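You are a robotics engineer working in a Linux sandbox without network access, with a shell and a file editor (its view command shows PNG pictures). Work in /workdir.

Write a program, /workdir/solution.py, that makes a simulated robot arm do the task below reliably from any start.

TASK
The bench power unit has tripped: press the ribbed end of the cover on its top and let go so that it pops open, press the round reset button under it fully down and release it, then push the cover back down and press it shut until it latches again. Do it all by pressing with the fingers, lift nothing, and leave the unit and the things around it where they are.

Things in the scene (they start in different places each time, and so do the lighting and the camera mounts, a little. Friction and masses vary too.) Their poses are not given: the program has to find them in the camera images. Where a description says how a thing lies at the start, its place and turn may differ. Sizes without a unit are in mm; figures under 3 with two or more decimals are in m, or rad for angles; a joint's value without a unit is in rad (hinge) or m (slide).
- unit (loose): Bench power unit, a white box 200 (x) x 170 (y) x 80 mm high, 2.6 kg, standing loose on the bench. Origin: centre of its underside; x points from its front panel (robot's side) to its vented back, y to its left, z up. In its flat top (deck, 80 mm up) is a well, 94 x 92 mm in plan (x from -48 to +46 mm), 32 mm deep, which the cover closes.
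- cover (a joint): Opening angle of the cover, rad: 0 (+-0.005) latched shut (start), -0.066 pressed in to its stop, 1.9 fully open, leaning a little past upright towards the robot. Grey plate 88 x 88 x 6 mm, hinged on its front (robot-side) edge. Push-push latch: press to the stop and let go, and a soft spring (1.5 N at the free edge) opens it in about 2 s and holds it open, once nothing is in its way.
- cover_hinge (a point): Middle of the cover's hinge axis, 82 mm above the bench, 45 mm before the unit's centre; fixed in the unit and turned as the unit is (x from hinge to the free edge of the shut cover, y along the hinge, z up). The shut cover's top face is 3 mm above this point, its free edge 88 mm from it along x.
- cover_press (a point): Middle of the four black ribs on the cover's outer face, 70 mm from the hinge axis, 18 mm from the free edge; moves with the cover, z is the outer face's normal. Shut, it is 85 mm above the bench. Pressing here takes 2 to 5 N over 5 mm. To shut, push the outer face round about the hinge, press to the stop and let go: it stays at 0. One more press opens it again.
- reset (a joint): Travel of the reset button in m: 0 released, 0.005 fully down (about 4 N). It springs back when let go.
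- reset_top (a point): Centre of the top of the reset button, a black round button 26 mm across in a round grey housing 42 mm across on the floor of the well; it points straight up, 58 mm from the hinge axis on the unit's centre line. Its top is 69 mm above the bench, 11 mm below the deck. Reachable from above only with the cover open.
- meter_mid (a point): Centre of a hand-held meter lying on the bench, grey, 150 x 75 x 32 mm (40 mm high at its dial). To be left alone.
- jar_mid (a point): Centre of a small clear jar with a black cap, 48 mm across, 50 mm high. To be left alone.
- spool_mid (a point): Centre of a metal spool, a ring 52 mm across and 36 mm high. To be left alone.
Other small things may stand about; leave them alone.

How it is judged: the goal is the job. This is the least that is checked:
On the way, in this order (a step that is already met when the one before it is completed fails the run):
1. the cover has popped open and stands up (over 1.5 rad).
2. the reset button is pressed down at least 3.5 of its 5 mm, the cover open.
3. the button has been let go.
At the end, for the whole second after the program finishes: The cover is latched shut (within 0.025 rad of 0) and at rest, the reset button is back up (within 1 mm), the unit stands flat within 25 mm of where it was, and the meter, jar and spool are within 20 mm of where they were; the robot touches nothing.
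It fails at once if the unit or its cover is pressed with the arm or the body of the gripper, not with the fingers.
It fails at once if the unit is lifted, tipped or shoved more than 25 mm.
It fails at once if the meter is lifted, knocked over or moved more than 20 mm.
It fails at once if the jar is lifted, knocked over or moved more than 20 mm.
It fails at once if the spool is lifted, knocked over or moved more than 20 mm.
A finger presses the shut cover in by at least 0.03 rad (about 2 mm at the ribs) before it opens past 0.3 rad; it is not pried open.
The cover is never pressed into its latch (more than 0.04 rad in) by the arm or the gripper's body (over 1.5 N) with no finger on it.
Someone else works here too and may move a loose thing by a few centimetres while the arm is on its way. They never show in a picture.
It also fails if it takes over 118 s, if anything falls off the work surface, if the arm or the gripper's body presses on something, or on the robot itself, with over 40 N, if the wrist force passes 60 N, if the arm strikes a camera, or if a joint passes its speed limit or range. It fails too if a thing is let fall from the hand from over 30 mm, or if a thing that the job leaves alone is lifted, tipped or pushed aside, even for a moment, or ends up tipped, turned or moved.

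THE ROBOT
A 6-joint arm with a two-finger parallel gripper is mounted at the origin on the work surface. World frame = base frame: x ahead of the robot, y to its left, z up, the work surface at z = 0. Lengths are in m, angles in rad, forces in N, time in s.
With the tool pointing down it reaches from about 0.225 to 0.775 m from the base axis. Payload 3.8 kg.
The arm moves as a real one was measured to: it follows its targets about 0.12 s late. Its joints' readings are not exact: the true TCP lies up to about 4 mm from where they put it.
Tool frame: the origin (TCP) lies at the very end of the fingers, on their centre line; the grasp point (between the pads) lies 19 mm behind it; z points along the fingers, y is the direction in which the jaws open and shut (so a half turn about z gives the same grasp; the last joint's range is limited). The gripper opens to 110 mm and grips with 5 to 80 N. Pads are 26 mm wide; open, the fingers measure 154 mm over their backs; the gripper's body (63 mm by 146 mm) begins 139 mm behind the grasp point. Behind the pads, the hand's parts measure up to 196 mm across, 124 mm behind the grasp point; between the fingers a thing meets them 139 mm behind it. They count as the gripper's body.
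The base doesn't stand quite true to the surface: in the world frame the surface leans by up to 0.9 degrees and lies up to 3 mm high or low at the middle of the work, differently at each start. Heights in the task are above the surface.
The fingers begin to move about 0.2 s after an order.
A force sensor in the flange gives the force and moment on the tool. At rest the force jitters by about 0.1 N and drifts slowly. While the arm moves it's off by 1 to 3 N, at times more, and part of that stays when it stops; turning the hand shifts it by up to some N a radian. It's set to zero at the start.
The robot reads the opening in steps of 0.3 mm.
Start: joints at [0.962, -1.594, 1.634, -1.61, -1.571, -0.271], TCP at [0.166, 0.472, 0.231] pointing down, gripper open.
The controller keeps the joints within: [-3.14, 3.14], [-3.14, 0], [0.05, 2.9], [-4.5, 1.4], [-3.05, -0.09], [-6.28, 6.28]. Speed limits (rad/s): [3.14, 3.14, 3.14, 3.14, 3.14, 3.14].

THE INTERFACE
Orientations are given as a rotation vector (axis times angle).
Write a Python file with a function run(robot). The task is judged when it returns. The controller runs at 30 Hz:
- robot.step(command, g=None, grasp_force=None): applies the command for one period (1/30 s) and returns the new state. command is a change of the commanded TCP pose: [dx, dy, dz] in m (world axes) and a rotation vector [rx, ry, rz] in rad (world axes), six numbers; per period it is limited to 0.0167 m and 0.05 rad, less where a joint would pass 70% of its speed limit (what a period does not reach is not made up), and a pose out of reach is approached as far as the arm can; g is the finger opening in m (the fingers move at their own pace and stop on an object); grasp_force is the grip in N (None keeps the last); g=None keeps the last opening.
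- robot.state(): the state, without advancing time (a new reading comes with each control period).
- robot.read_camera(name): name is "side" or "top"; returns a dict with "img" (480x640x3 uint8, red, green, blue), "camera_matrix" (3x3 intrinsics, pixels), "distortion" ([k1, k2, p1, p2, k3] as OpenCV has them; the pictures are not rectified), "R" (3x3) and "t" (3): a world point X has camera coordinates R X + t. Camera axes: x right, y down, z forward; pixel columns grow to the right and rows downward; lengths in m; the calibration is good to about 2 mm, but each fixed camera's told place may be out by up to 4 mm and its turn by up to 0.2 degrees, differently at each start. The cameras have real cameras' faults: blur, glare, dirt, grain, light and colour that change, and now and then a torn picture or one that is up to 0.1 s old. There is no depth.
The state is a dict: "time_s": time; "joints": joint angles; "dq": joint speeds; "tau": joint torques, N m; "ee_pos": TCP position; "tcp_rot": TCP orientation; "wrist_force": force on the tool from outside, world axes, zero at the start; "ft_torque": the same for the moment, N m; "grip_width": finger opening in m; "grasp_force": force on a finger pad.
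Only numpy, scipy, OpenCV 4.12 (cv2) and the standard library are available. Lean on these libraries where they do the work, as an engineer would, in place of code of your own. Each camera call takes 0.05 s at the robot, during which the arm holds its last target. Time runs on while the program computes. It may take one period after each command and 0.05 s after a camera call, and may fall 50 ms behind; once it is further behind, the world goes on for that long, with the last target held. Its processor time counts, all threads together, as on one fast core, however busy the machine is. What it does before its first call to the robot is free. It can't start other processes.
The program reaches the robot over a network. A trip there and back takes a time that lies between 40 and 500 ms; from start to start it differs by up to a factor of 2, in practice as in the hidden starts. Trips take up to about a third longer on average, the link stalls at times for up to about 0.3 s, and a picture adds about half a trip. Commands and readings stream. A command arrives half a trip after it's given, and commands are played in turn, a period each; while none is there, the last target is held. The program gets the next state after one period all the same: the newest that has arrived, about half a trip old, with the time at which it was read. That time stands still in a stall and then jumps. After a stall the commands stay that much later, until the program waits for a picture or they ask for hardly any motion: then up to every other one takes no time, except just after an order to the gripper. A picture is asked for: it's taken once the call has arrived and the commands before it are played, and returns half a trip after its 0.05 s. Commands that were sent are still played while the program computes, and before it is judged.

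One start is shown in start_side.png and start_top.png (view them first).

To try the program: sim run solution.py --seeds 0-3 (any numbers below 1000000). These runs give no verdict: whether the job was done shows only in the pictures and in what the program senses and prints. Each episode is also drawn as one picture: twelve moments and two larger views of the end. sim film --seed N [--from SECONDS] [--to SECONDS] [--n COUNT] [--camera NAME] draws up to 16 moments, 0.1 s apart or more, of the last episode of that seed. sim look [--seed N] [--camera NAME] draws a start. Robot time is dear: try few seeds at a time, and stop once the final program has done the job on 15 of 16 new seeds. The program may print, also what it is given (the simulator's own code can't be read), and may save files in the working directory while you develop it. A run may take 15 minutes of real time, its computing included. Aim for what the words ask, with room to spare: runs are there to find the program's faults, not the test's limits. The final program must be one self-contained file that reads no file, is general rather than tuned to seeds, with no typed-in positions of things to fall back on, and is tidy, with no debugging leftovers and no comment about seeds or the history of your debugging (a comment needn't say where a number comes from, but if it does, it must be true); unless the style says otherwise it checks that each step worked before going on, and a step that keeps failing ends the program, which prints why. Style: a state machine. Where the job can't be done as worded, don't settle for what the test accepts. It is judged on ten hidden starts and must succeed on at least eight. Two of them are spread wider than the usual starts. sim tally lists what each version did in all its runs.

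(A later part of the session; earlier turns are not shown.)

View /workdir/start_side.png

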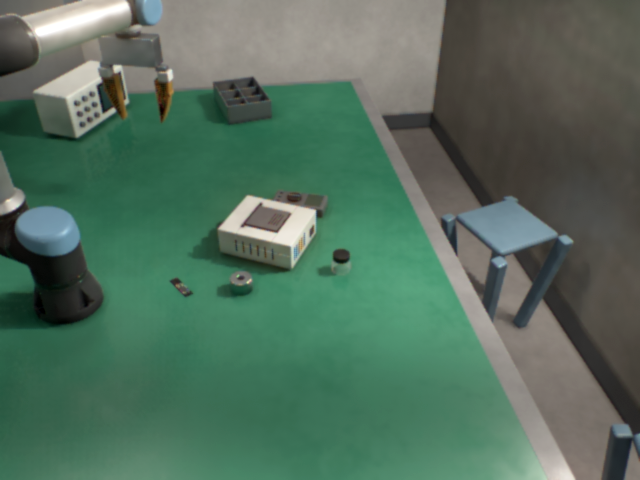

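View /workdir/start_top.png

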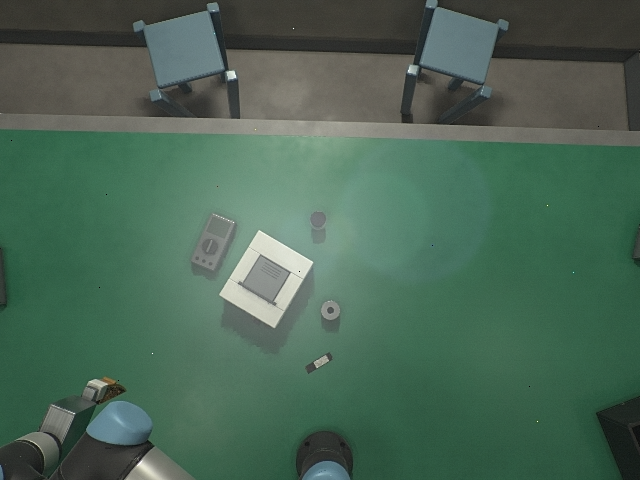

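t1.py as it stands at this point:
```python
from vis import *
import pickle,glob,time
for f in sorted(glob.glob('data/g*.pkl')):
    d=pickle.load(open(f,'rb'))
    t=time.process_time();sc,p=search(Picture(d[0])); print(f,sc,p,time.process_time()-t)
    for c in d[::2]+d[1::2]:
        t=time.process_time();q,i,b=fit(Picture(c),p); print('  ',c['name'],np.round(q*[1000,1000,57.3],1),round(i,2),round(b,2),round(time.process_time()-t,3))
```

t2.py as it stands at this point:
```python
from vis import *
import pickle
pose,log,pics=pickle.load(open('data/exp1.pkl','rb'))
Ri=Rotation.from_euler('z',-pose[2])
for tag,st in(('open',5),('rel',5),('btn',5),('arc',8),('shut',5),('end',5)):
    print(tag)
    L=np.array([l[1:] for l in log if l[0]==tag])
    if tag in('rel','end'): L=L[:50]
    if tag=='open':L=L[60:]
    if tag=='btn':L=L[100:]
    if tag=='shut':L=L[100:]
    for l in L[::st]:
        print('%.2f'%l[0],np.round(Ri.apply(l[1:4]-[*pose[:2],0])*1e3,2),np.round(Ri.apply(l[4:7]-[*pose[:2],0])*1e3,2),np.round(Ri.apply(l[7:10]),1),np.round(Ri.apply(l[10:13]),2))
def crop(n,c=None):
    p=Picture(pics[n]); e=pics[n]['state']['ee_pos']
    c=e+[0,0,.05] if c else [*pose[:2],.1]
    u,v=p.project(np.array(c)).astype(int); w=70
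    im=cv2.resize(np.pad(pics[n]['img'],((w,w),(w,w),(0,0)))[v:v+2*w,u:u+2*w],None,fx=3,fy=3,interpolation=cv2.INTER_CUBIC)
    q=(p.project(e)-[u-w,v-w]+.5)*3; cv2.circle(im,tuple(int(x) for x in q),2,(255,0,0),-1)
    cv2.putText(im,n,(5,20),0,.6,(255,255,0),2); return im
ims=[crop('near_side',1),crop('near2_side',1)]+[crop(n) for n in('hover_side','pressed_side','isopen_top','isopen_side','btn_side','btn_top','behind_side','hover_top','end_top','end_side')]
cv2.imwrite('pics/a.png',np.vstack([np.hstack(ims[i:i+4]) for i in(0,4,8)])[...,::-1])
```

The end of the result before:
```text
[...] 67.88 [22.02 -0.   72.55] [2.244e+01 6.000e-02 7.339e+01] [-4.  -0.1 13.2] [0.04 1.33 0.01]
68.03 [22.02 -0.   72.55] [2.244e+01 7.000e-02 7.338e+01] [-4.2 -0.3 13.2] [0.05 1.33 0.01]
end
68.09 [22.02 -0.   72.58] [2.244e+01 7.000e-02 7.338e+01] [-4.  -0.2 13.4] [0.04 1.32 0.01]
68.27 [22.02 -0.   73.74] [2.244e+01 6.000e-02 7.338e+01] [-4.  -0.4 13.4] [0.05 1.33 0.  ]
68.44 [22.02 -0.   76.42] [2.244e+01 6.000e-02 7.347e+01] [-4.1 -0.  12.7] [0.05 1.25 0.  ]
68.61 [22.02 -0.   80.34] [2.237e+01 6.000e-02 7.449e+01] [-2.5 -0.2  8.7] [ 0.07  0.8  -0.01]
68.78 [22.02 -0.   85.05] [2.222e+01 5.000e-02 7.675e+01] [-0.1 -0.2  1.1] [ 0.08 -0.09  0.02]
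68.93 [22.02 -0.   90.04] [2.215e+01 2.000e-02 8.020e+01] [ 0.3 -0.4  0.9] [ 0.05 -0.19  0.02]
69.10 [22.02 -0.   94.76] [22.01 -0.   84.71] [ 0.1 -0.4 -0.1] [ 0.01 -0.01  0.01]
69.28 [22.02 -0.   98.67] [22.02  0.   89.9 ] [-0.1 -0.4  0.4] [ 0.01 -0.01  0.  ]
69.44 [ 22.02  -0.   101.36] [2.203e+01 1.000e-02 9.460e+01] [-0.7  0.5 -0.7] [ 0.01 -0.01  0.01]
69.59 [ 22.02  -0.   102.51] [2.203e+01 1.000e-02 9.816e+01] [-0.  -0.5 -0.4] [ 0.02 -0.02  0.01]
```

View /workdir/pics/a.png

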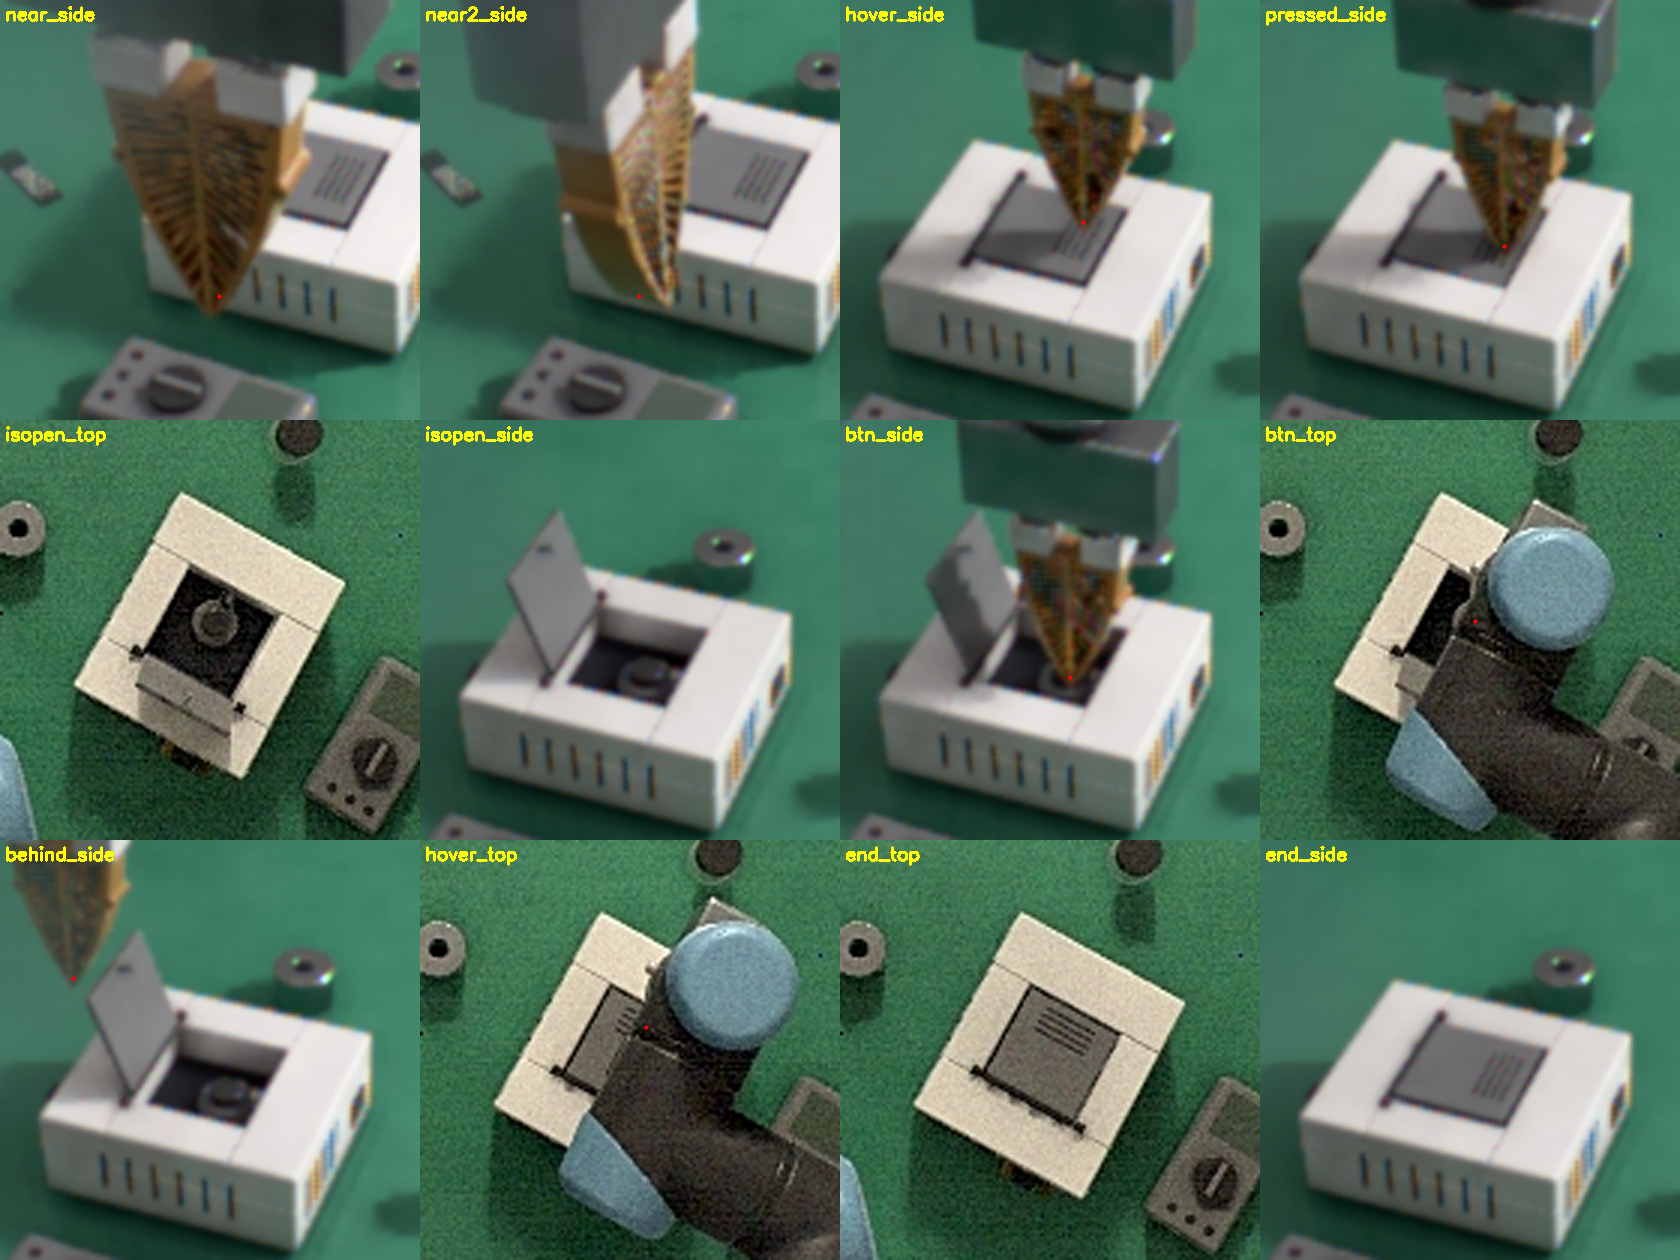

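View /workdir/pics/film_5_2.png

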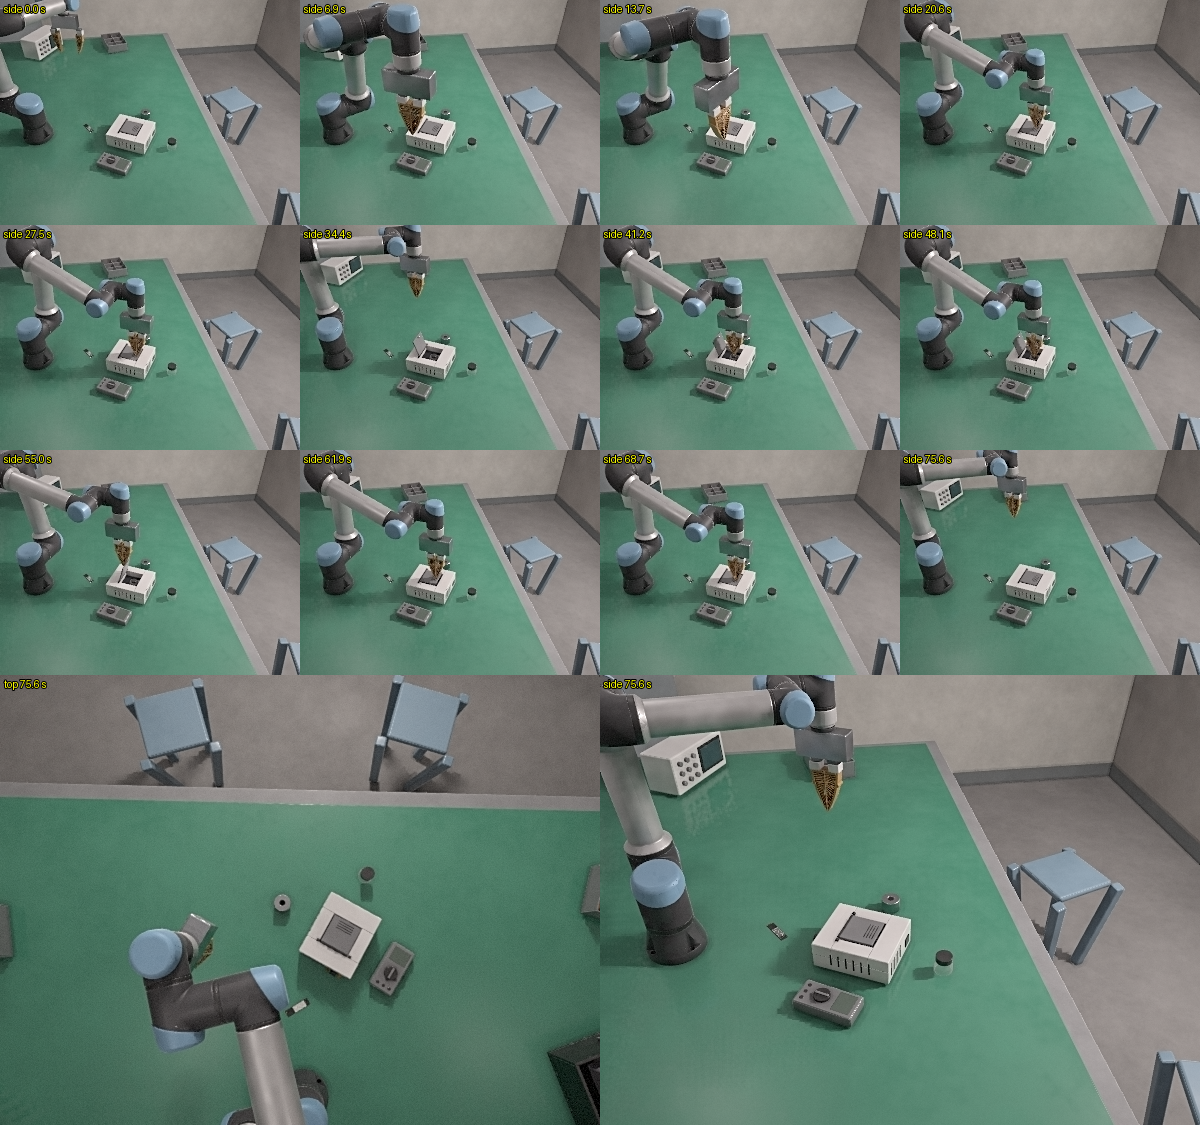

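```bash
cd /workdir; cat > solution.py <<'E'
"""Reset a tripped bench power unit: pop its cover open, press the button, latch the cover.

The shut fingers point down and serve as one wedge, its edge parallel to the hinge.
The cameras give the unit's place and the cover's angle; heights come from touch.

    LOOK -> OPEN_COVER -> LOOK -> PRESS_RESET -> SWING_COVER -> LATCH_COVER -> LOOK -> DONE

LOOK picks the next step from what it sees. A step that fails backs off and returns to LOOK.
Lengths are in m, angles in rad, forces in N. A unit pose is (x, y, yaw) in the world.
"""
from collections import Counter
from enum import Enum, auto

import cv2
import numpy as np
from scipy.ndimage import map_coordinates
from scipy.optimize import least_squares
from scipy.spatial.transform import Rotation

# The unit, in its own frame.
HALF_SIZE = (0.100, 0.085)
DECK = 0.080
WELL_X, WELL_HALF_Y = (-0.048, 0.046), 0.046
HINGE = np.array([-0.045, 0.0, 0.082])
KNUCKLE_Y = 0.051                   # the hinge's dark ends stick out beside the cover
COVER_LENGTH, COVER_HALF_THICK = 0.088, 0.003
RIBS = np.array([0.025, 0.0, 0.085])
COVER_TRAVEL = 0.0046
BUTTON = np.array([0.013, 0.0, 0.069])
BUTTON_TRAVEL = 0.005

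# Motion.
RATE = 30
TRAVEL_HEIGHT = 0.215               # the open cover is 0.166 high
FAST, NEAR, SWING_SPEED = 0.40, 0.15, 0.07      # peak speeds
TURN_SPEED = 1.0
BUMP_FORCE = 15.0
UP = np.array([0.0, 0.0, 1.0])

# Pressing.
STOP_FORCE = 8.0                    # well above the springs of the latch and the button
COVER_GIVE = 0.002                  # how far the cover's stop yields under STOP_FORCE
MAX_LEAD = 0.002                    # target ahead of the last reading; bounds the force in a stall
HEIGHT_DOUBT = 0.015                # of the unit's height before it has been touched
HEIGHT_TOLERANCE = 0.003            # and afterwards
BUTTON_AIMS = (0.0, 0.007, -0.007)  # along the unit's x, on successive presses

MAX_FAILURES = 3
DEADLINE = 102.0                    # no step is begun later than this


class StepFailed(Exception):
    """A step did not have the effect it should."""


def to_world(pose, points):
    return Rotation.from_euler("z", pose[2]).apply(points) + [pose[0], pose[1], 0.0]


def wrap(angle, period=2 * np.pi):
    return (angle + period / 2) % period - period / 2


def level_grid(xs, ys, z):
    gx, gy = np.meshgrid(xs, ys, indexing="ij")
    return np.dstack([gx, gy, np.full_like(gx, z)])


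# ------------------------------------------------------------------ seeing

class Picture:
    """A camera picture. Only red is kept: in it the white unit stands out from the green bench."""

    def __init__(self, shot):
        self.red = cv2.GaussianBlur(shot["img"][..., 0].astype(np.float32), (0, 0), 0.7)
        self.rotation, self.shift = np.asarray(shot["R"], float), np.asarray(shot["t"], float)
        self.matrix = np.asarray(shot["camera_matrix"], float)
        self.distortion = np.asarray(shot["distortion"], float)
        self.eye = -self.rotation.T @ self.shift

    def project(self, points, pose=(0.0, 0.0, 0.0)):
        """Pixels of points given in the frame `pose`."""
        world = to_world(pose, np.reshape(points, (-1, 3)))
        pixels, _ = cv2.projectPoints(world, cv2.Rodrigues(self.rotation)[0], self.shift,
                                      self.matrix, self.distortion)
        return pixels.reshape(np.shape(points)[:-1] + (2,))

    def sample(self, pixels):
        return map_coordinates(self.red, [pixels[..., 1], pixels[..., 0]], order=1, mode="nearest")

    def eye_in(self, pose):
        return Rotation.from_euler("z", -pose[2]).apply(self.eye - [pose[0], pose[1], 0.0])


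def search_deck(top):
    """Rough pose, up to a half turn: match a white frame to a plan view of the arm's reach."""
    cell, half = 0.005, 28
    xs, ys = np.arange(0.05, 0.95, cell), np.arange(-0.70, 0.70, cell)
    plan = top.sample(top.project(level_grid(xs, ys, DECK)))
    ticks = np.arange(-half, half + 1) * cell
    tx, ty = np.meshgrid(ticks, ticks, indexing="ij")
    matches = []
    for yaw in np.radians(np.arange(-90, 90, 5)):
        u = np.abs(tx * np.cos(yaw) + ty * np.sin(yaw))
        v = np.abs(ty * np.cos(yaw) - tx * np.sin(yaw))
        frame = (u < HALF_SIZE[0]) & (v < HALF_SIZE[1]) & (np.maximum(u, v) > WELL_HALF_Y)
        scores = cv2.matchTemplate(plan, frame.astype(np.float32), cv2.TM_CCOEFF_NORMED)
        _, score, _, (j, i) = cv2.minMaxLoc(scores)
        matches.append((score, xs[i + half], ys[j + half], yaw))
    score, *pose = max(matches)
    if score < 0.55:
        raise StepFailed("the unit is not to be seen from above")
    return np.array(pose)


def skyline(picture, pose):
    """Points and outward normals of those deck edges which the camera sees against the bench."""
    eye = picture.eye_in(pose)
    points, normals = [], []
    for axis in (0, 1):
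        for sign in (-1, 1):
            if sign * eye[axis] - HALF_SIZE[axis] < 0.03 * eye[2]:
                normal = sign * np.eye(3)[axis]
                run_along = np.linspace(-0.92, 0.92, 30) * HALF_SIZE[1 - axis]
                points.append(HALF_SIZE[axis] * normal + DECK * UP
                              + np.outer(run_along, np.eye(3)[1 - axis]))
                normals.append(np.tile(normal, (len(run_along), 1)))
    return np.vstack(points), np.vstack(normals)


def fit_deck(picture, pose):
    """Refine the pose on the deck's edges. None if the edges do not bear it out."""
    points, outward = skyline(picture, pose)
    for reach in (6.0, 2.5):
        pixels = picture.project(points, pose)
        tangent = picture.project(points + 0.001 * np.cross(UP, outward), pose) - pixels
        normal = tangent[:, ::-1] * [-1, 1] / np.linalg.norm(tangent, axis=1, keepdims=True)
        offsets = np.arange(-reach, reach, 0.1)
        across = normal[:, None]
        lines = pixels[:, None] + offsets[:, None] * across
        drop = picture.sample(lines - 0.75 * across) - picture.sample(lines + 0.75 * across)
        edge = pixels + offsets[drop.argmax(axis=1), None] * normal
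        sharp = drop.max(axis=1) > 0.08 * np.median(picture.sample(pixels - 3 * normal))

        def misfit(guess):
            return np.sum((edge - picture.project(points, guess)) * normal, axis=1) * sharp

        fit = least_squares(misfit, pose, loss="cauchy", f_scale=0.5,
                            x_scale=[0.002, 0.002, 0.03], max_nfev=15)
        pose = fit.x
    agrees = sharp & (np.abs(fit.fun) < 1.0)
    support = min(agrees[outward[:, axis] != 0].mean() for axis in (0, 1))
    return pose if support > 0.4 else None


def face_hinge(top, pose):
    """Settle the half turn: the knuckles mark the front, which tends to face the robot."""
    knuckles = np.array([HINGE + [0, side * KNUCKLE_Y, 0] for side in (-1, 1)])
    white = deck_white(top, pose)

    def evidence(candidate):
        darkness = 1 - top.sample(top.project(knuckles, candidate)).mean() / white
        return darkness + 0.15 * np.cos(candidate[2])

    return max((pose, pose + [0, 0, np.pi]), key=evidence)


def locate_unit(top, side):
    """The unit's pose from both cameras, whose calibration errors partly cancel."""
    pose = fit_deck(top, search_deck(top))
    if pose is None:
        raise StepFailed("the unit's outline is unclear from above")
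    pose = face_hinge(top, pose)
    second = fit_deck(side, pose)
    if second is None:
        return pose, pose
    gap = second[:2] - pose[:2]
    sight = pose[:2] - side.eye[:2]
    depth_gap = sight * (gap @ sight) / (sight @ sight)     # suffers from the unknown bench height
    return pose + np.append(0.45 * (gap - depth_gap) + 0.15 * depth_gap, 0.0), pose


def deck_white(top, pose):
    beside_well = level_grid(np.linspace(-0.04, 0.04, 9), [-0.072, -0.064, 0.064, 0.072], DECK)
    return np.percentile(top.sample(top.project(beside_well, pose)), 75)


def cover_darkness(top, pose):
    """How much darker than the deck the shut cover looks."""
    face = level_grid(np.linspace(-0.03, 0.03, 9), np.linspace(-0.035, 0.035, 9), RIBS[2])
    return 1 - np.median(top.sample(top.project(face, pose))) / deck_white(top, pose)


def cover_angle(top, pose, shut_darkness):
    """The angle at which a drawing of white deck, grey cover and black well fits best."""
    cell = 0.002
    grid = level_grid(np.arange(-0.096, 0.060, cell), np.arange(-0.036, 0.037, cell), DECK)
    seen = (1 - top.sample(top.project(grid, pose)) / deck_white(top, pose)) / shut_darkness
    bare = np.where((grid[..., 0] > WELL_X[0]) & (grid[..., 0] < WELL_X[1]), 1.7, 0.0)
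    eye = top.eye_in(pose)

    def misfit(angle):
        plate = [(x, y, z) for x in (0, COVER_LENGTH)
                 for y in (-COVER_LENGTH / 2, COVER_LENGTH / 2)
                 for z in (-COVER_HALF_THICK, COVER_HALF_THICK)]
        rays = HINGE + Rotation.from_euler("y", -angle).apply(plate) - eye
        on_deck = eye + rays * (DECK - eye[2]) / rays[:, 2:]
        cells = np.round((on_deck - grid[0, 0])[:, [1, 0]] / cell).astype(np.int32)
        drawing = cv2.fillConvexPoly(bare.copy(), cv2.convexHull(cells), 1.0)
        return np.abs(seen - drawing).mean()

    return min(np.r_[0.0, np.arange(0.7, 1.95, 0.1)], key=misfit)


def shift_between(before, after, pose):
    """How many pixels the unit has moved from one picture to another of the same camera."""
    corners = [(sx * HALF_SIZE[0], sy * HALF_SIZE[1], z)
               for sx in (-1, 1) for sy in (-1, 1) for z in (0.0, DECK)]
    pixels = before.project(corners, pose)
    centre = tuple(map(float, (pixels.min(axis=0) + pixels.max(axis=0)) // 2))
    size, margin = np.ptp(pixels, axis=0).astype(int) + 10, 30
    patch = cv2.getRectSubPix(before.red, size.tolist(), centre)
    window = cv2.getRectSubPix(after.red, (size + 2 * margin).tolist(), centre)
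    best = cv2.minMaxLoc(cv2.matchTemplate(window, patch, cv2.TM_CCOEFF_NORMED))[3]
    return np.linalg.norm(np.subtract(best, margin))


# ------------------------------------------------------------------ moving

class Arm:
    """Keeps the commanded pose of the downward tool: position, and yaw of the jaws' axis."""

    def __init__(self, robot):
        self.robot = robot
        self.state = robot.state()
        self.position, self.yaw = self.measured_pose()

    def measured_pose(self):
        jaws = Rotation.from_rotvec(self.state["tcp_rot"]).apply([0.0, 1.0, 0.0])
        return np.array(self.state["ee_pos"]), np.arctan2(jaws[1], jaws[0])

    @property
    def force(self):
        return np.array(self.state["wrist_force"])

    def step(self, position, turn=0.0):
        command = np.r_[position - self.position, 0.0, 0.0, turn]
        self.state = self.robot.step(command, g=0.0, grasp_force=20.0)
        self.position, self.yaw = position, self.yaw + turn

    def hold(self, seconds):
        """Stand still; returns the mean force."""
        forces = []
        for _ in range(round(seconds * RATE)):
            self.step(self.position)
            forces.append(self.force)
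        return np.mean(forces, axis=0)

    def follow(self, path, speed, turn=0.0, guarded=True):
        """Run along path(s), s from 0 to 1, easing in and out."""
        outline = [path(s) for s in np.linspace(0, 1, 12)]
        length = np.linalg.norm(np.diff(outline, axis=0), axis=1).sum()
        seconds = max(np.pi / 2 * max(length / speed, abs(turn) / TURN_SPEED), 0.4)
        shares = (1 - np.cos(np.linspace(0, np.pi, int(seconds * RATE) + 2))) / 2
        resting = self.force
        for previous, share in zip(shares, shares[1:]):
            self.step(path(share), turn * (share - previous))
            if guarded and np.linalg.norm(self.force - resting) > BUMP_FORCE:
                raise StepFailed("the hand bumped into something")

    def line(self, goal, speed, guarded=True):
        start = self.position
        self.follow(lambda s: start + s * (goal - start), speed, guarded=guarded)

    def rise(self):
        if self.position[2] < TRAVEL_HEIGHT - 0.005:
            self.line(np.r_[self.position[:2], TRAVEL_HEIGHT], NEAR, guarded=False)

    def travel(self, goal, yaw):
        """Swing round the base to `goal`, the jaws' axis along `yaw` either way round."""
        start, end = (np.array([np.hypot(p[0], p[1]), np.arctan2(p[1], p[0]), p[2]])
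                      for p in (self.position, goal))

        def path(share):
            radius, bearing, height = start + share * (end - start)
            return np.array([radius * np.cos(bearing), radius * np.sin(bearing), height])

        self.follow(path, FAST, wrap(yaw - self.yaw, np.pi), guarded=False)

    def settle(self):
        """Wait until the readings show the hand at its target."""
        for _ in range(2 * RATE):
            self.step(self.position)
            position, yaw = self.measured_pose()
            if np.linalg.norm(position - self.position) < 0.001 and abs(wrap(yaw - self.yaw)) < 0.02:
                return
        self.position, self.yaw = position, yaw
        raise StepFailed("the hand did not reach its target")

    def press(self, lowest, speed):
        """Creep down on to a hard stop. Returns its height and the (height, force) on the way."""
        resting = self.hold(0.3)[2]
        profile = []
        for _ in range(15 * RATE):
            height, force = self.state["ee_pos"][2], self.force[2] - resting
            profile.append((height, force))
            if force > STOP_FORCE and self.hold(0.2)[2] - resting > STOP_FORCE - 1.0:
                return height, np.array(profile)
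            if height < lowest:
                break
            drop = np.clip(self.position[2] - (height - MAX_LEAD), 0.0, speed / RATE)
            self.step(self.position - drop * UP)
        raise StepFailed("the fingers met no stop")


def felt_spring(stop, profile):
    """Whether the last millimetres before the stop went against the button's spring."""
    above, force = profile[:, 0] - stop, profile[:, 1]
    sprung = force[(above > 0.0015) & (above < 0.004)]
    free = force[above > BUTTON_TRAVEL + 0.0015]
    return sprung.size > 0 and free.size > 0 and np.median(sprung) - np.median(free) > 1.0


# ------------------------------------------------------------------ the job

class State(Enum):
    LOOK = auto()
    OPEN_COVER = auto()
    PRESS_RESET = auto()
    SWING_COVER = auto()
    LATCH_COVER = auto()
    DONE = auto()
    GIVE_UP = auto()


class Job:
    """The state machine. Each handler does one step, checks it and returns the next state."""

    def __init__(self, robot):
        self.robot = robot
        self.arm = Arm(robot)
        self.lookout = self.arm.position    # the arm starts out of the cameras' way
        self.pose = None
        self.side_view = None               # the side picture that goes with self.pose
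        self.shut_darkness = None
        self.height_error = 0.0             # felt height of the unit minus its nominal height
        self.unconfirmed = None             # the press on the cover that LOOK has yet to check
        self.button_presses = 0
        self.reset_done = False
        self.failures = Counter()

    def run(self):
        handlers = {State.LOOK: self.look,
                    State.OPEN_COVER: self.open_cover,
                    State.PRESS_RESET: self.press_reset,
                    State.SWING_COVER: self.swing_cover,
                    State.LATCH_COVER: self.latch_cover}
        state = State.LOOK
        while state in handlers:
            if self.arm.state["time_s"] > DEADLINE:
                self.report(f"giving up: no time left for {state.name}")
                break
            try:
                state = handlers[state]()
            except StepFailed as failure:
                state = State.LOOK if self.may_retry(state, failure) else State.GIVE_UP
        self.arm.rise()
        self.arm.hold(0.3)

    def report(self, message):
        print(f"{self.arm.state['time_s']:5.1f} s  {message}")

    def may_retry(self, state, reason):
        self.failures[state] += 1
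        self.report(f"{state.name} failed: {reason}")
        if self.failures[state] > MAX_FAILURES:
            self.report(f"giving up: {state.name} keeps failing")
        return self.failures[state] <= MAX_FAILURES

    def at(self, point):
        """World position of a point of the unit."""
        return to_world(self.pose, point) + self.height_error * UP

    def picture(self, camera):
        return Picture(self.robot.read_camera(camera))

    def check_unit_in_place(self):
        """A second picture is taken before failing, since the first may be torn."""
        self.arm.settle()
        if all(shift_between(self.side_view, self.picture("side"), self.pose) > 1.5
               for _ in range(2)):
            raise StepFailed("the unit has been moved")

    def hover(self, point):
        """Come down to a point of the unit from straight above."""
        goal = self.at(point)
        self.arm.travel(np.r_[goal[:2], TRAVEL_HEIGHT], self.pose[2])
        self.check_unit_in_place()
        self.arm.line(goal, NEAR)
        self.check_unit_in_place()
        if self.arm.state["grip_width"] > 0.005:
            raise StepFailed("the fingers are not shut")

    def look(self):
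        if np.linalg.norm(self.arm.position - self.lookout) > 0.01:
            self.arm.rise()
            self.arm.travel(self.lookout, self.arm.yaw)
        self.arm.settle()
        self.side_view, top = self.picture("side"), self.picture("top")
        self.pose, top_pose = locate_unit(top, self.side_view)
        if self.shut_darkness is None:
            self.shut_darkness = cover_darkness(top, top_pose)
        angle = cover_angle(top, top_pose, self.shut_darkness)
        self.report(f"unit at ({self.pose[0]:.3f}, {self.pose[1]:.3f}), turned "
                    f"{wrap(self.pose[2]):.2f}; cover at {angle:.1f}")
        if 0.0 < angle < 1.45:
            self.arm.hold(1.0)
            raise StepFailed("the cover is neither shut nor standing")
        is_open = angle > 0.0
        pressed, self.unconfirmed = self.unconfirmed, None
        if pressed and is_open != (pressed is State.OPEN_COVER):
            if not self.may_retry(pressed, "the latch did not switch"):
                return State.GIVE_UP
        if not self.reset_done:
            return State.PRESS_RESET if is_open else State.OPEN_COVER
        if is_open:
            return State.SWING_COVER
        self.report("done: the button has been pressed and the cover is latched")
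        return State.DONE

    def open_cover(self):
        self.hover(RIBS + HEIGHT_DOUBT * UP)
        nominal_stop = RIBS[2] - COVER_TRAVEL - COVER_GIVE
        stop, _ = self.arm.press(nominal_stop - HEIGHT_DOUBT, speed=0.004)
        self.height_error = stop - nominal_stop
        self.unconfirmed = State.OPEN_COVER
        self.report(f"cover pressed to its stop at height {stop:.4f}")
        self.arm.line(self.at(RIBS + 0.005 * UP), NEAR, guarded=False)
        self.arm.line(self.at(RIBS + [0.025, 0.0, 0.050]), NEAR, guarded=False)    # out of its sweep
        return State.LOOK

    def press_reset(self):
        aim = BUTTON + [BUTTON_AIMS[self.button_presses % len(BUTTON_AIMS)], 0.0, 0.0]
        self.hover(aim + 0.030 * UP)
        self.arm.line(self.at(aim + 0.006 * UP), NEAR / 4)
        self.arm.settle()
        self.button_presses += 1
        bottom = self.at(BUTTON)[2] - BUTTON_TRAVEL
        stop, profile = self.arm.press(bottom - 2 * HEIGHT_TOLERANCE, speed=0.002)
        self.arm.line(self.at(aim + 0.030 * UP), NEAR / 2, guarded=False)
        if abs(stop - bottom) > HEIGHT_TOLERANCE or not felt_spring(stop, profile):
            raise StepFailed(f"what stopped the fingers at height {stop:.4f} was not the button")
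        self.arm.rise()
        self.arm.settle()
        self.reset_done = True
        self.report(f"button pressed to its stop at height {stop:.4f} and released")
        return State.SWING_COVER

    def swing_cover(self):
        """From behind the open cover, lead the fingertips round the hinge to just over the ribs."""
        over_ribs = RIBS + 0.008 * UP - HINGE
        radius = np.linalg.norm(over_ribs)
        first, last = 2.3, np.arctan2(over_ribs[2], over_ribs[0])

        def on_arc(share):
            angle = first + share * (last - first)
            return HINGE + radius * np.array([np.cos(angle), 0.0, np.sin(angle)])

        self.hover(on_arc(0.0) - [0.030, 0.0, 0.0])
        self.arm.line(self.at(on_arc(0.0)), SWING_SPEED)
        self.arm.follow(lambda share: self.at(on_arc(share)), SWING_SPEED)
        self.arm.settle()
        return State.LATCH_COVER

    def latch_cover(self):
        expected = self.at(RIBS)[2] - COVER_TRAVEL - COVER_GIVE
        stop, _ = self.arm.press(expected - 2 * HEIGHT_TOLERANCE, speed=0.004)
        self.arm.line(self.at(RIBS + 0.015 * UP), NEAR / 4, guarded=False)
        if abs(stop - expected) > HEIGHT_TOLERANCE:
            raise StepFailed(f"the cover stopped at height {stop:.4f}, not at {expected:.4f}")
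        self.unconfirmed = State.LATCH_COVER
        self.report(f"cover pressed shut to its stop at height {stop:.4f}")
        return State.LOOK


def run(robot):
    Job(robot).run()
E
cat > t3.py <<'E'
from solution import *
import pickle,glob,time
def show(n,top,side,c0=None):
    t=time.process_time()
    p,pt=locate_unit(top,side); ps=fit_deck(side,pt)
    c=cover_darkness(top,pt); a=cover_angle(top,pt,c0 or c)
    kn=np.array([HINGE + [0, s * KNUCKLE_Y, 0] for s in (-1, 1)]); w=deck_white(top,pt)
    k=[1-top.sample(top.project(kn,q)).mean()/w for q in(pt,pt+[0,0,np.pi])]
    f=lambda q: None if q is None else np.round(q*[1e3,1e3,57.3],1)
    print(n,f(p),f(pt),f(ps),'dark %.2f ang %.1f'%(c,a),np.round(k,2),'%.2fs'%(time.process_time()-t)); return c,p
if __name__=='__main__':
  for f in sorted(glob.glob('data/g*.pkl')):
    d=pickle.load(open(f,'rb')); show(f,Picture(d[0]),Picture(d[1]))
  pose,log,pics=pickle.load(open('data/exp1.pkl','rb')); P={k:Picture(v) for k,v in pics.items()}
  c,p=show('start',P['start_top'],P['start_side'])
  for n in('isopen','end'): show(n,P[n+'_top'],P[n+'_side'],c)
  for a,b in(('start','hover'),('start','pressed'),('isopen','btn'),('isopen','behind')): print(shift_between(P[a+'_side'],P[b+'_side'],p))
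E
python3 t3.py
```

```text
data/g0_888.pkl [ 486.7 -226.9   14.4] [ 486.6 -225.3   14.4] [ 485.8 -236.1   14.9] dark 0.44 ang 0.0 [0.64 0.04] 0.39s
data/g1_884.pkl [ 559.2 -180.8  -55.9] [ 561.3 -180.7  -55.9] [ 556.5 -182.4  -56.1] dark 0.49 ang 0.0 [0.71 0.07] 0.25s
data/g2_886.pkl [ 479.7 -102.5  -28.1] [ 480.3 -102.3  -28.1] [ 479.  -103.7  -27.7] dark 0.51 ang 0.0 [0.81 0.08] 0.15s
data/g3_885.pkl [622.7 106.1  19.1] [620.7 108.4  19.1] [623.6  94.3  18.4] dark 0.41 ang 0.0 [0.68 0.07] 0.17s
start [ 479.7 -102.5  -28.1] [ 480.2 -102.3  -28.1] [ 479.  -103.7  -27.7] dark 0.52 ang 0.0 [0.81 0.1 ] 0.38s
isopen [ 479.5 -102.4  -28.1] [ 480.2 -102.2  -28.1] [ 478.7 -103.5  -27.5] dark 0.88 ang 1.9 [0.76 0.06] 0.19s
end [ 479.8 -102.4  -28.1] [ 480.3 -102.3  -28.1] [ 479.  -103.7  -27.7] dark 0.51 ang 0.0 [0.81 0.07] 0.16s
0.0
0.0
0.0
0.0
```

```bash
cd /workdir; cat > mkdev.sh <<'E'
cat solution.py > dev.py
cat >> dev.py <<'F'

import pickle, os
_fs=felt_spring
def felt_spring(stop,profile):
    a,f=profile[:,0]-stop,profile[:,1]
    print('   spring',[round(float(np.median(f[(a>k*.001)&(a<=k*.001+.001)])),1) for k in range(10) if ((a>k*.001)&(a<=k*.001+.001)).any()]); return _fs(stop,profile)
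class Rec:
    def __init__(s,r): s.r=r; s.pics=[]; s.log=[]
    def state(s): return s.r.state()
    def step(s,*a,**k): x=s.r.step(*a,**k); s.log.append(x); return x
    def read_camera(s,n): c=s.r.read_camera(n); s.pics.append((n,s.log[-1]['time_s'],c)); return c
def run(robot):
    r=Rec(robot); j=Job(r)
    try: j.run()
    finally:
        n='data/r_%d_%d.pkl'%(j.pose[0]*1e3,j.pose[1]*1e3); print(n); pickle.dump((r.pics,r.log),open(n,'wb'))
F
E
sh mkdev.sh; sim run dev.py --seeds 0,1,3,4 || sim run dev.py --seeds 3-6
```

```text
seed 0: ran (58.91 s, 0.18 s of it while the program computed)
  peaks (forces smoothed over 0.04 s; joint_speed as a share of its limit): {'wrist_N': 13.62, 'joint_speed': 0.23}
  printed:
      0.0 s  unit at (0.559, -0.181), turned -0.98; cover at 0.0
     13.7 s  cover pressed to its stop at height 0.0786
     19.5 s  unit at (0.559, -0.181), turned -0.98; cover at 1.9
       spring [4.3, 3.4, 2.9, 2.5, 1.7, 1.1, 0.0, 0.1, -0.2, -0.2]
     37.6 s  button pressed to its stop at height 0.0637 and released
     51.0 s  cover pressed shut to its stop at height 0.0783
     56.2 s  unit at (0.559, -0.181), turned -0.98; cover at 0.0
     56.2 s  done: the button has been pressed and the cover is latched
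    data/r_559_-180.pkl
seed 1: ran (54.98 s, 0.12 s of it while the program computed)
  peaks (forces smoothed over 0.04 s; joint_speed as a share of its limit): {'wrist_N': 13.35, 'joint_speed': 0.33}
  printed:
      0.0 s  unit at (0.623, 0.106), turned 0.33; cover at 0.0
     12.8 s  cover pressed to its stop at height 0.0772
     17.6 s  unit at (0.623, 0.106), turned 0.33; cover at 1.9
       spring [4.1, 2.9, 2.4, 1.8, 1.2, 0.6, -0.3, -0.3, -0.4, -0.1]
     34.6 s  button pressed to its stop at height 0.0620 and released
     48.1 s  cover pressed shut to its stop at height 0.0766
     52.2 s  unit at (0.623, 0.106), turned 0.33; cover at 0.0
     52.2 s  done: the button has been pressed and the cover is latched
    data/r_622_106.pkl
seed 3: ran (60.21 s, 0.24 s of it while the program computed)
  peaks (forces smoothed over 0.04 s; joint_speed as a share of its limit): {'wrist_N': 13.64, 'joint_speed': 0.32}
  printed:
      0.0 s  unit at (0.487, -0.227), turned 0.25; cover at 0.0
     14.9 s  cover pressed to its stop at height 0.0733
     20.6 s  unit at (0.487, -0.227), turned 0.25; cover at 1.9
       spring [4.0, 3.0, 2.3, 2.0, 1.4, 1.1, -0.1, -0.3, -0.1, 0.0]
     38.9 s  button pressed to its stop at height 0.0581 and released
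     52.3 s  cover pressed shut to its stop at height 0.0731
     57.3 s  unit at (0.487, -0.227), turned 0.25; cover at 0.0
     57.3 s  done: the button has been pressed and the cover is latched
    data/r_486_-226.pkl
seed 4: ran (62.38 s, 0.05 s of it while the program computed)
  peaks (forces smoothed over 0.04 s; joint_speed as a share of its limit): {'wrist_N': 15.16, 'joint_speed': 0.34}
  printed:
      0.0 s  unit at (0.631, 0.032), turned 0.00; cover at 0.0
     14.7 s  cover pressed to its stop at height 0.0806
     19.9 s  unit at (0.631, 0.032), turned 0.00; cover at 1.9
       spring [3.9, 3.2, 2.7, 2.3, 1.6, 1.0, -0.3, -0.1, -0.2, -0.3]
     39.0 s  button pressed to its stop at height 0.0653 and released
     54.5 s  cover pressed shut to its stop at height 0.0803
     59.0 s  unit at (0.630, 0.032), turned 0.00; cover at 0.0
     59.0 s  done: the button has been pressed and the cover is latched
    data/r_630_31.pkl
seed 0 drawn, picture: /workdir/pics/film_9_0.png
seed 1 drawn, picture: /workdir/pics/film_9_1.png
seed 3 drawn, picture: /workdir/pics/film_9_3.png
seed 4 drawn, picture: /workdir/pics/film_9_4.png
4 run
```

View /workdir/pics/film_9_0.png

```bash
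cd /workdir; cat > t4.py <<'E'
from solution import *
import pickle,glob,sys
rows=[]
for f in sorted(glob.glob('data/r_*.pkl')):
    pics,log=pickle.load(open(f,'rb')); p,_=locate_unit(Picture(pics[1][2]),Picture(pics[0][2])); r=[]
    for i in (3,5,7,9):
        c=pics[i][2]; u,v=Picture(c).project(np.array([0,0,.11]),p).astype(int); w=70
        r.append(cv2.resize(c['img'][v-55:v+55,u-w:u+w],None,fx=3,fy=3,interpolation=cv2.INTER_CUBIC))
    rows.append(np.hstack(r))
    F=np.array([s['wrist_force'] for s in log]); print(f,len(pics),np.abs(F).max(0).round(1))
cv2.imwrite('pics/a.png',np.vstack(rows)[...,::-1])
E
python3 t4.py; sim film --seed 4 --from 43 --to 56 --n 16
```

View /workdir/pics/a.png

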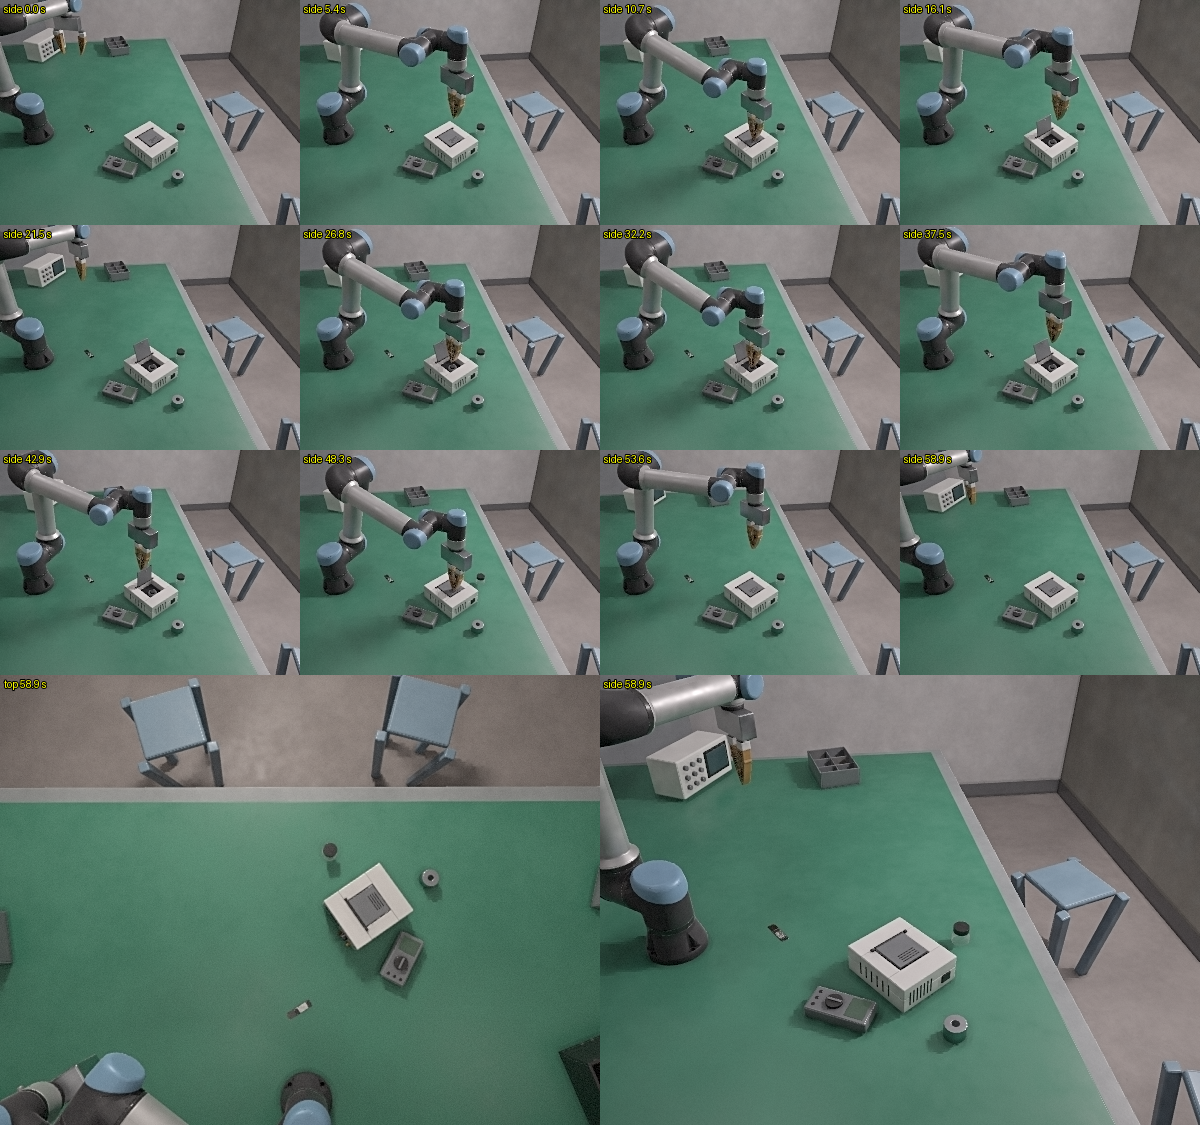

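```text
data/r_486_-226.pkl 12 [ 4.9  3.4 13. ]
data/r_559_-180.pkl 12 [ 7.5  5.4 13.4]
data/r_622_106.pkl 12 [ 5.8  6.5 13. ]
data/r_630_31.pkl 12 [ 5.9  3.7 14.4]
picture: /workdir/pics/part_0_4.png
```

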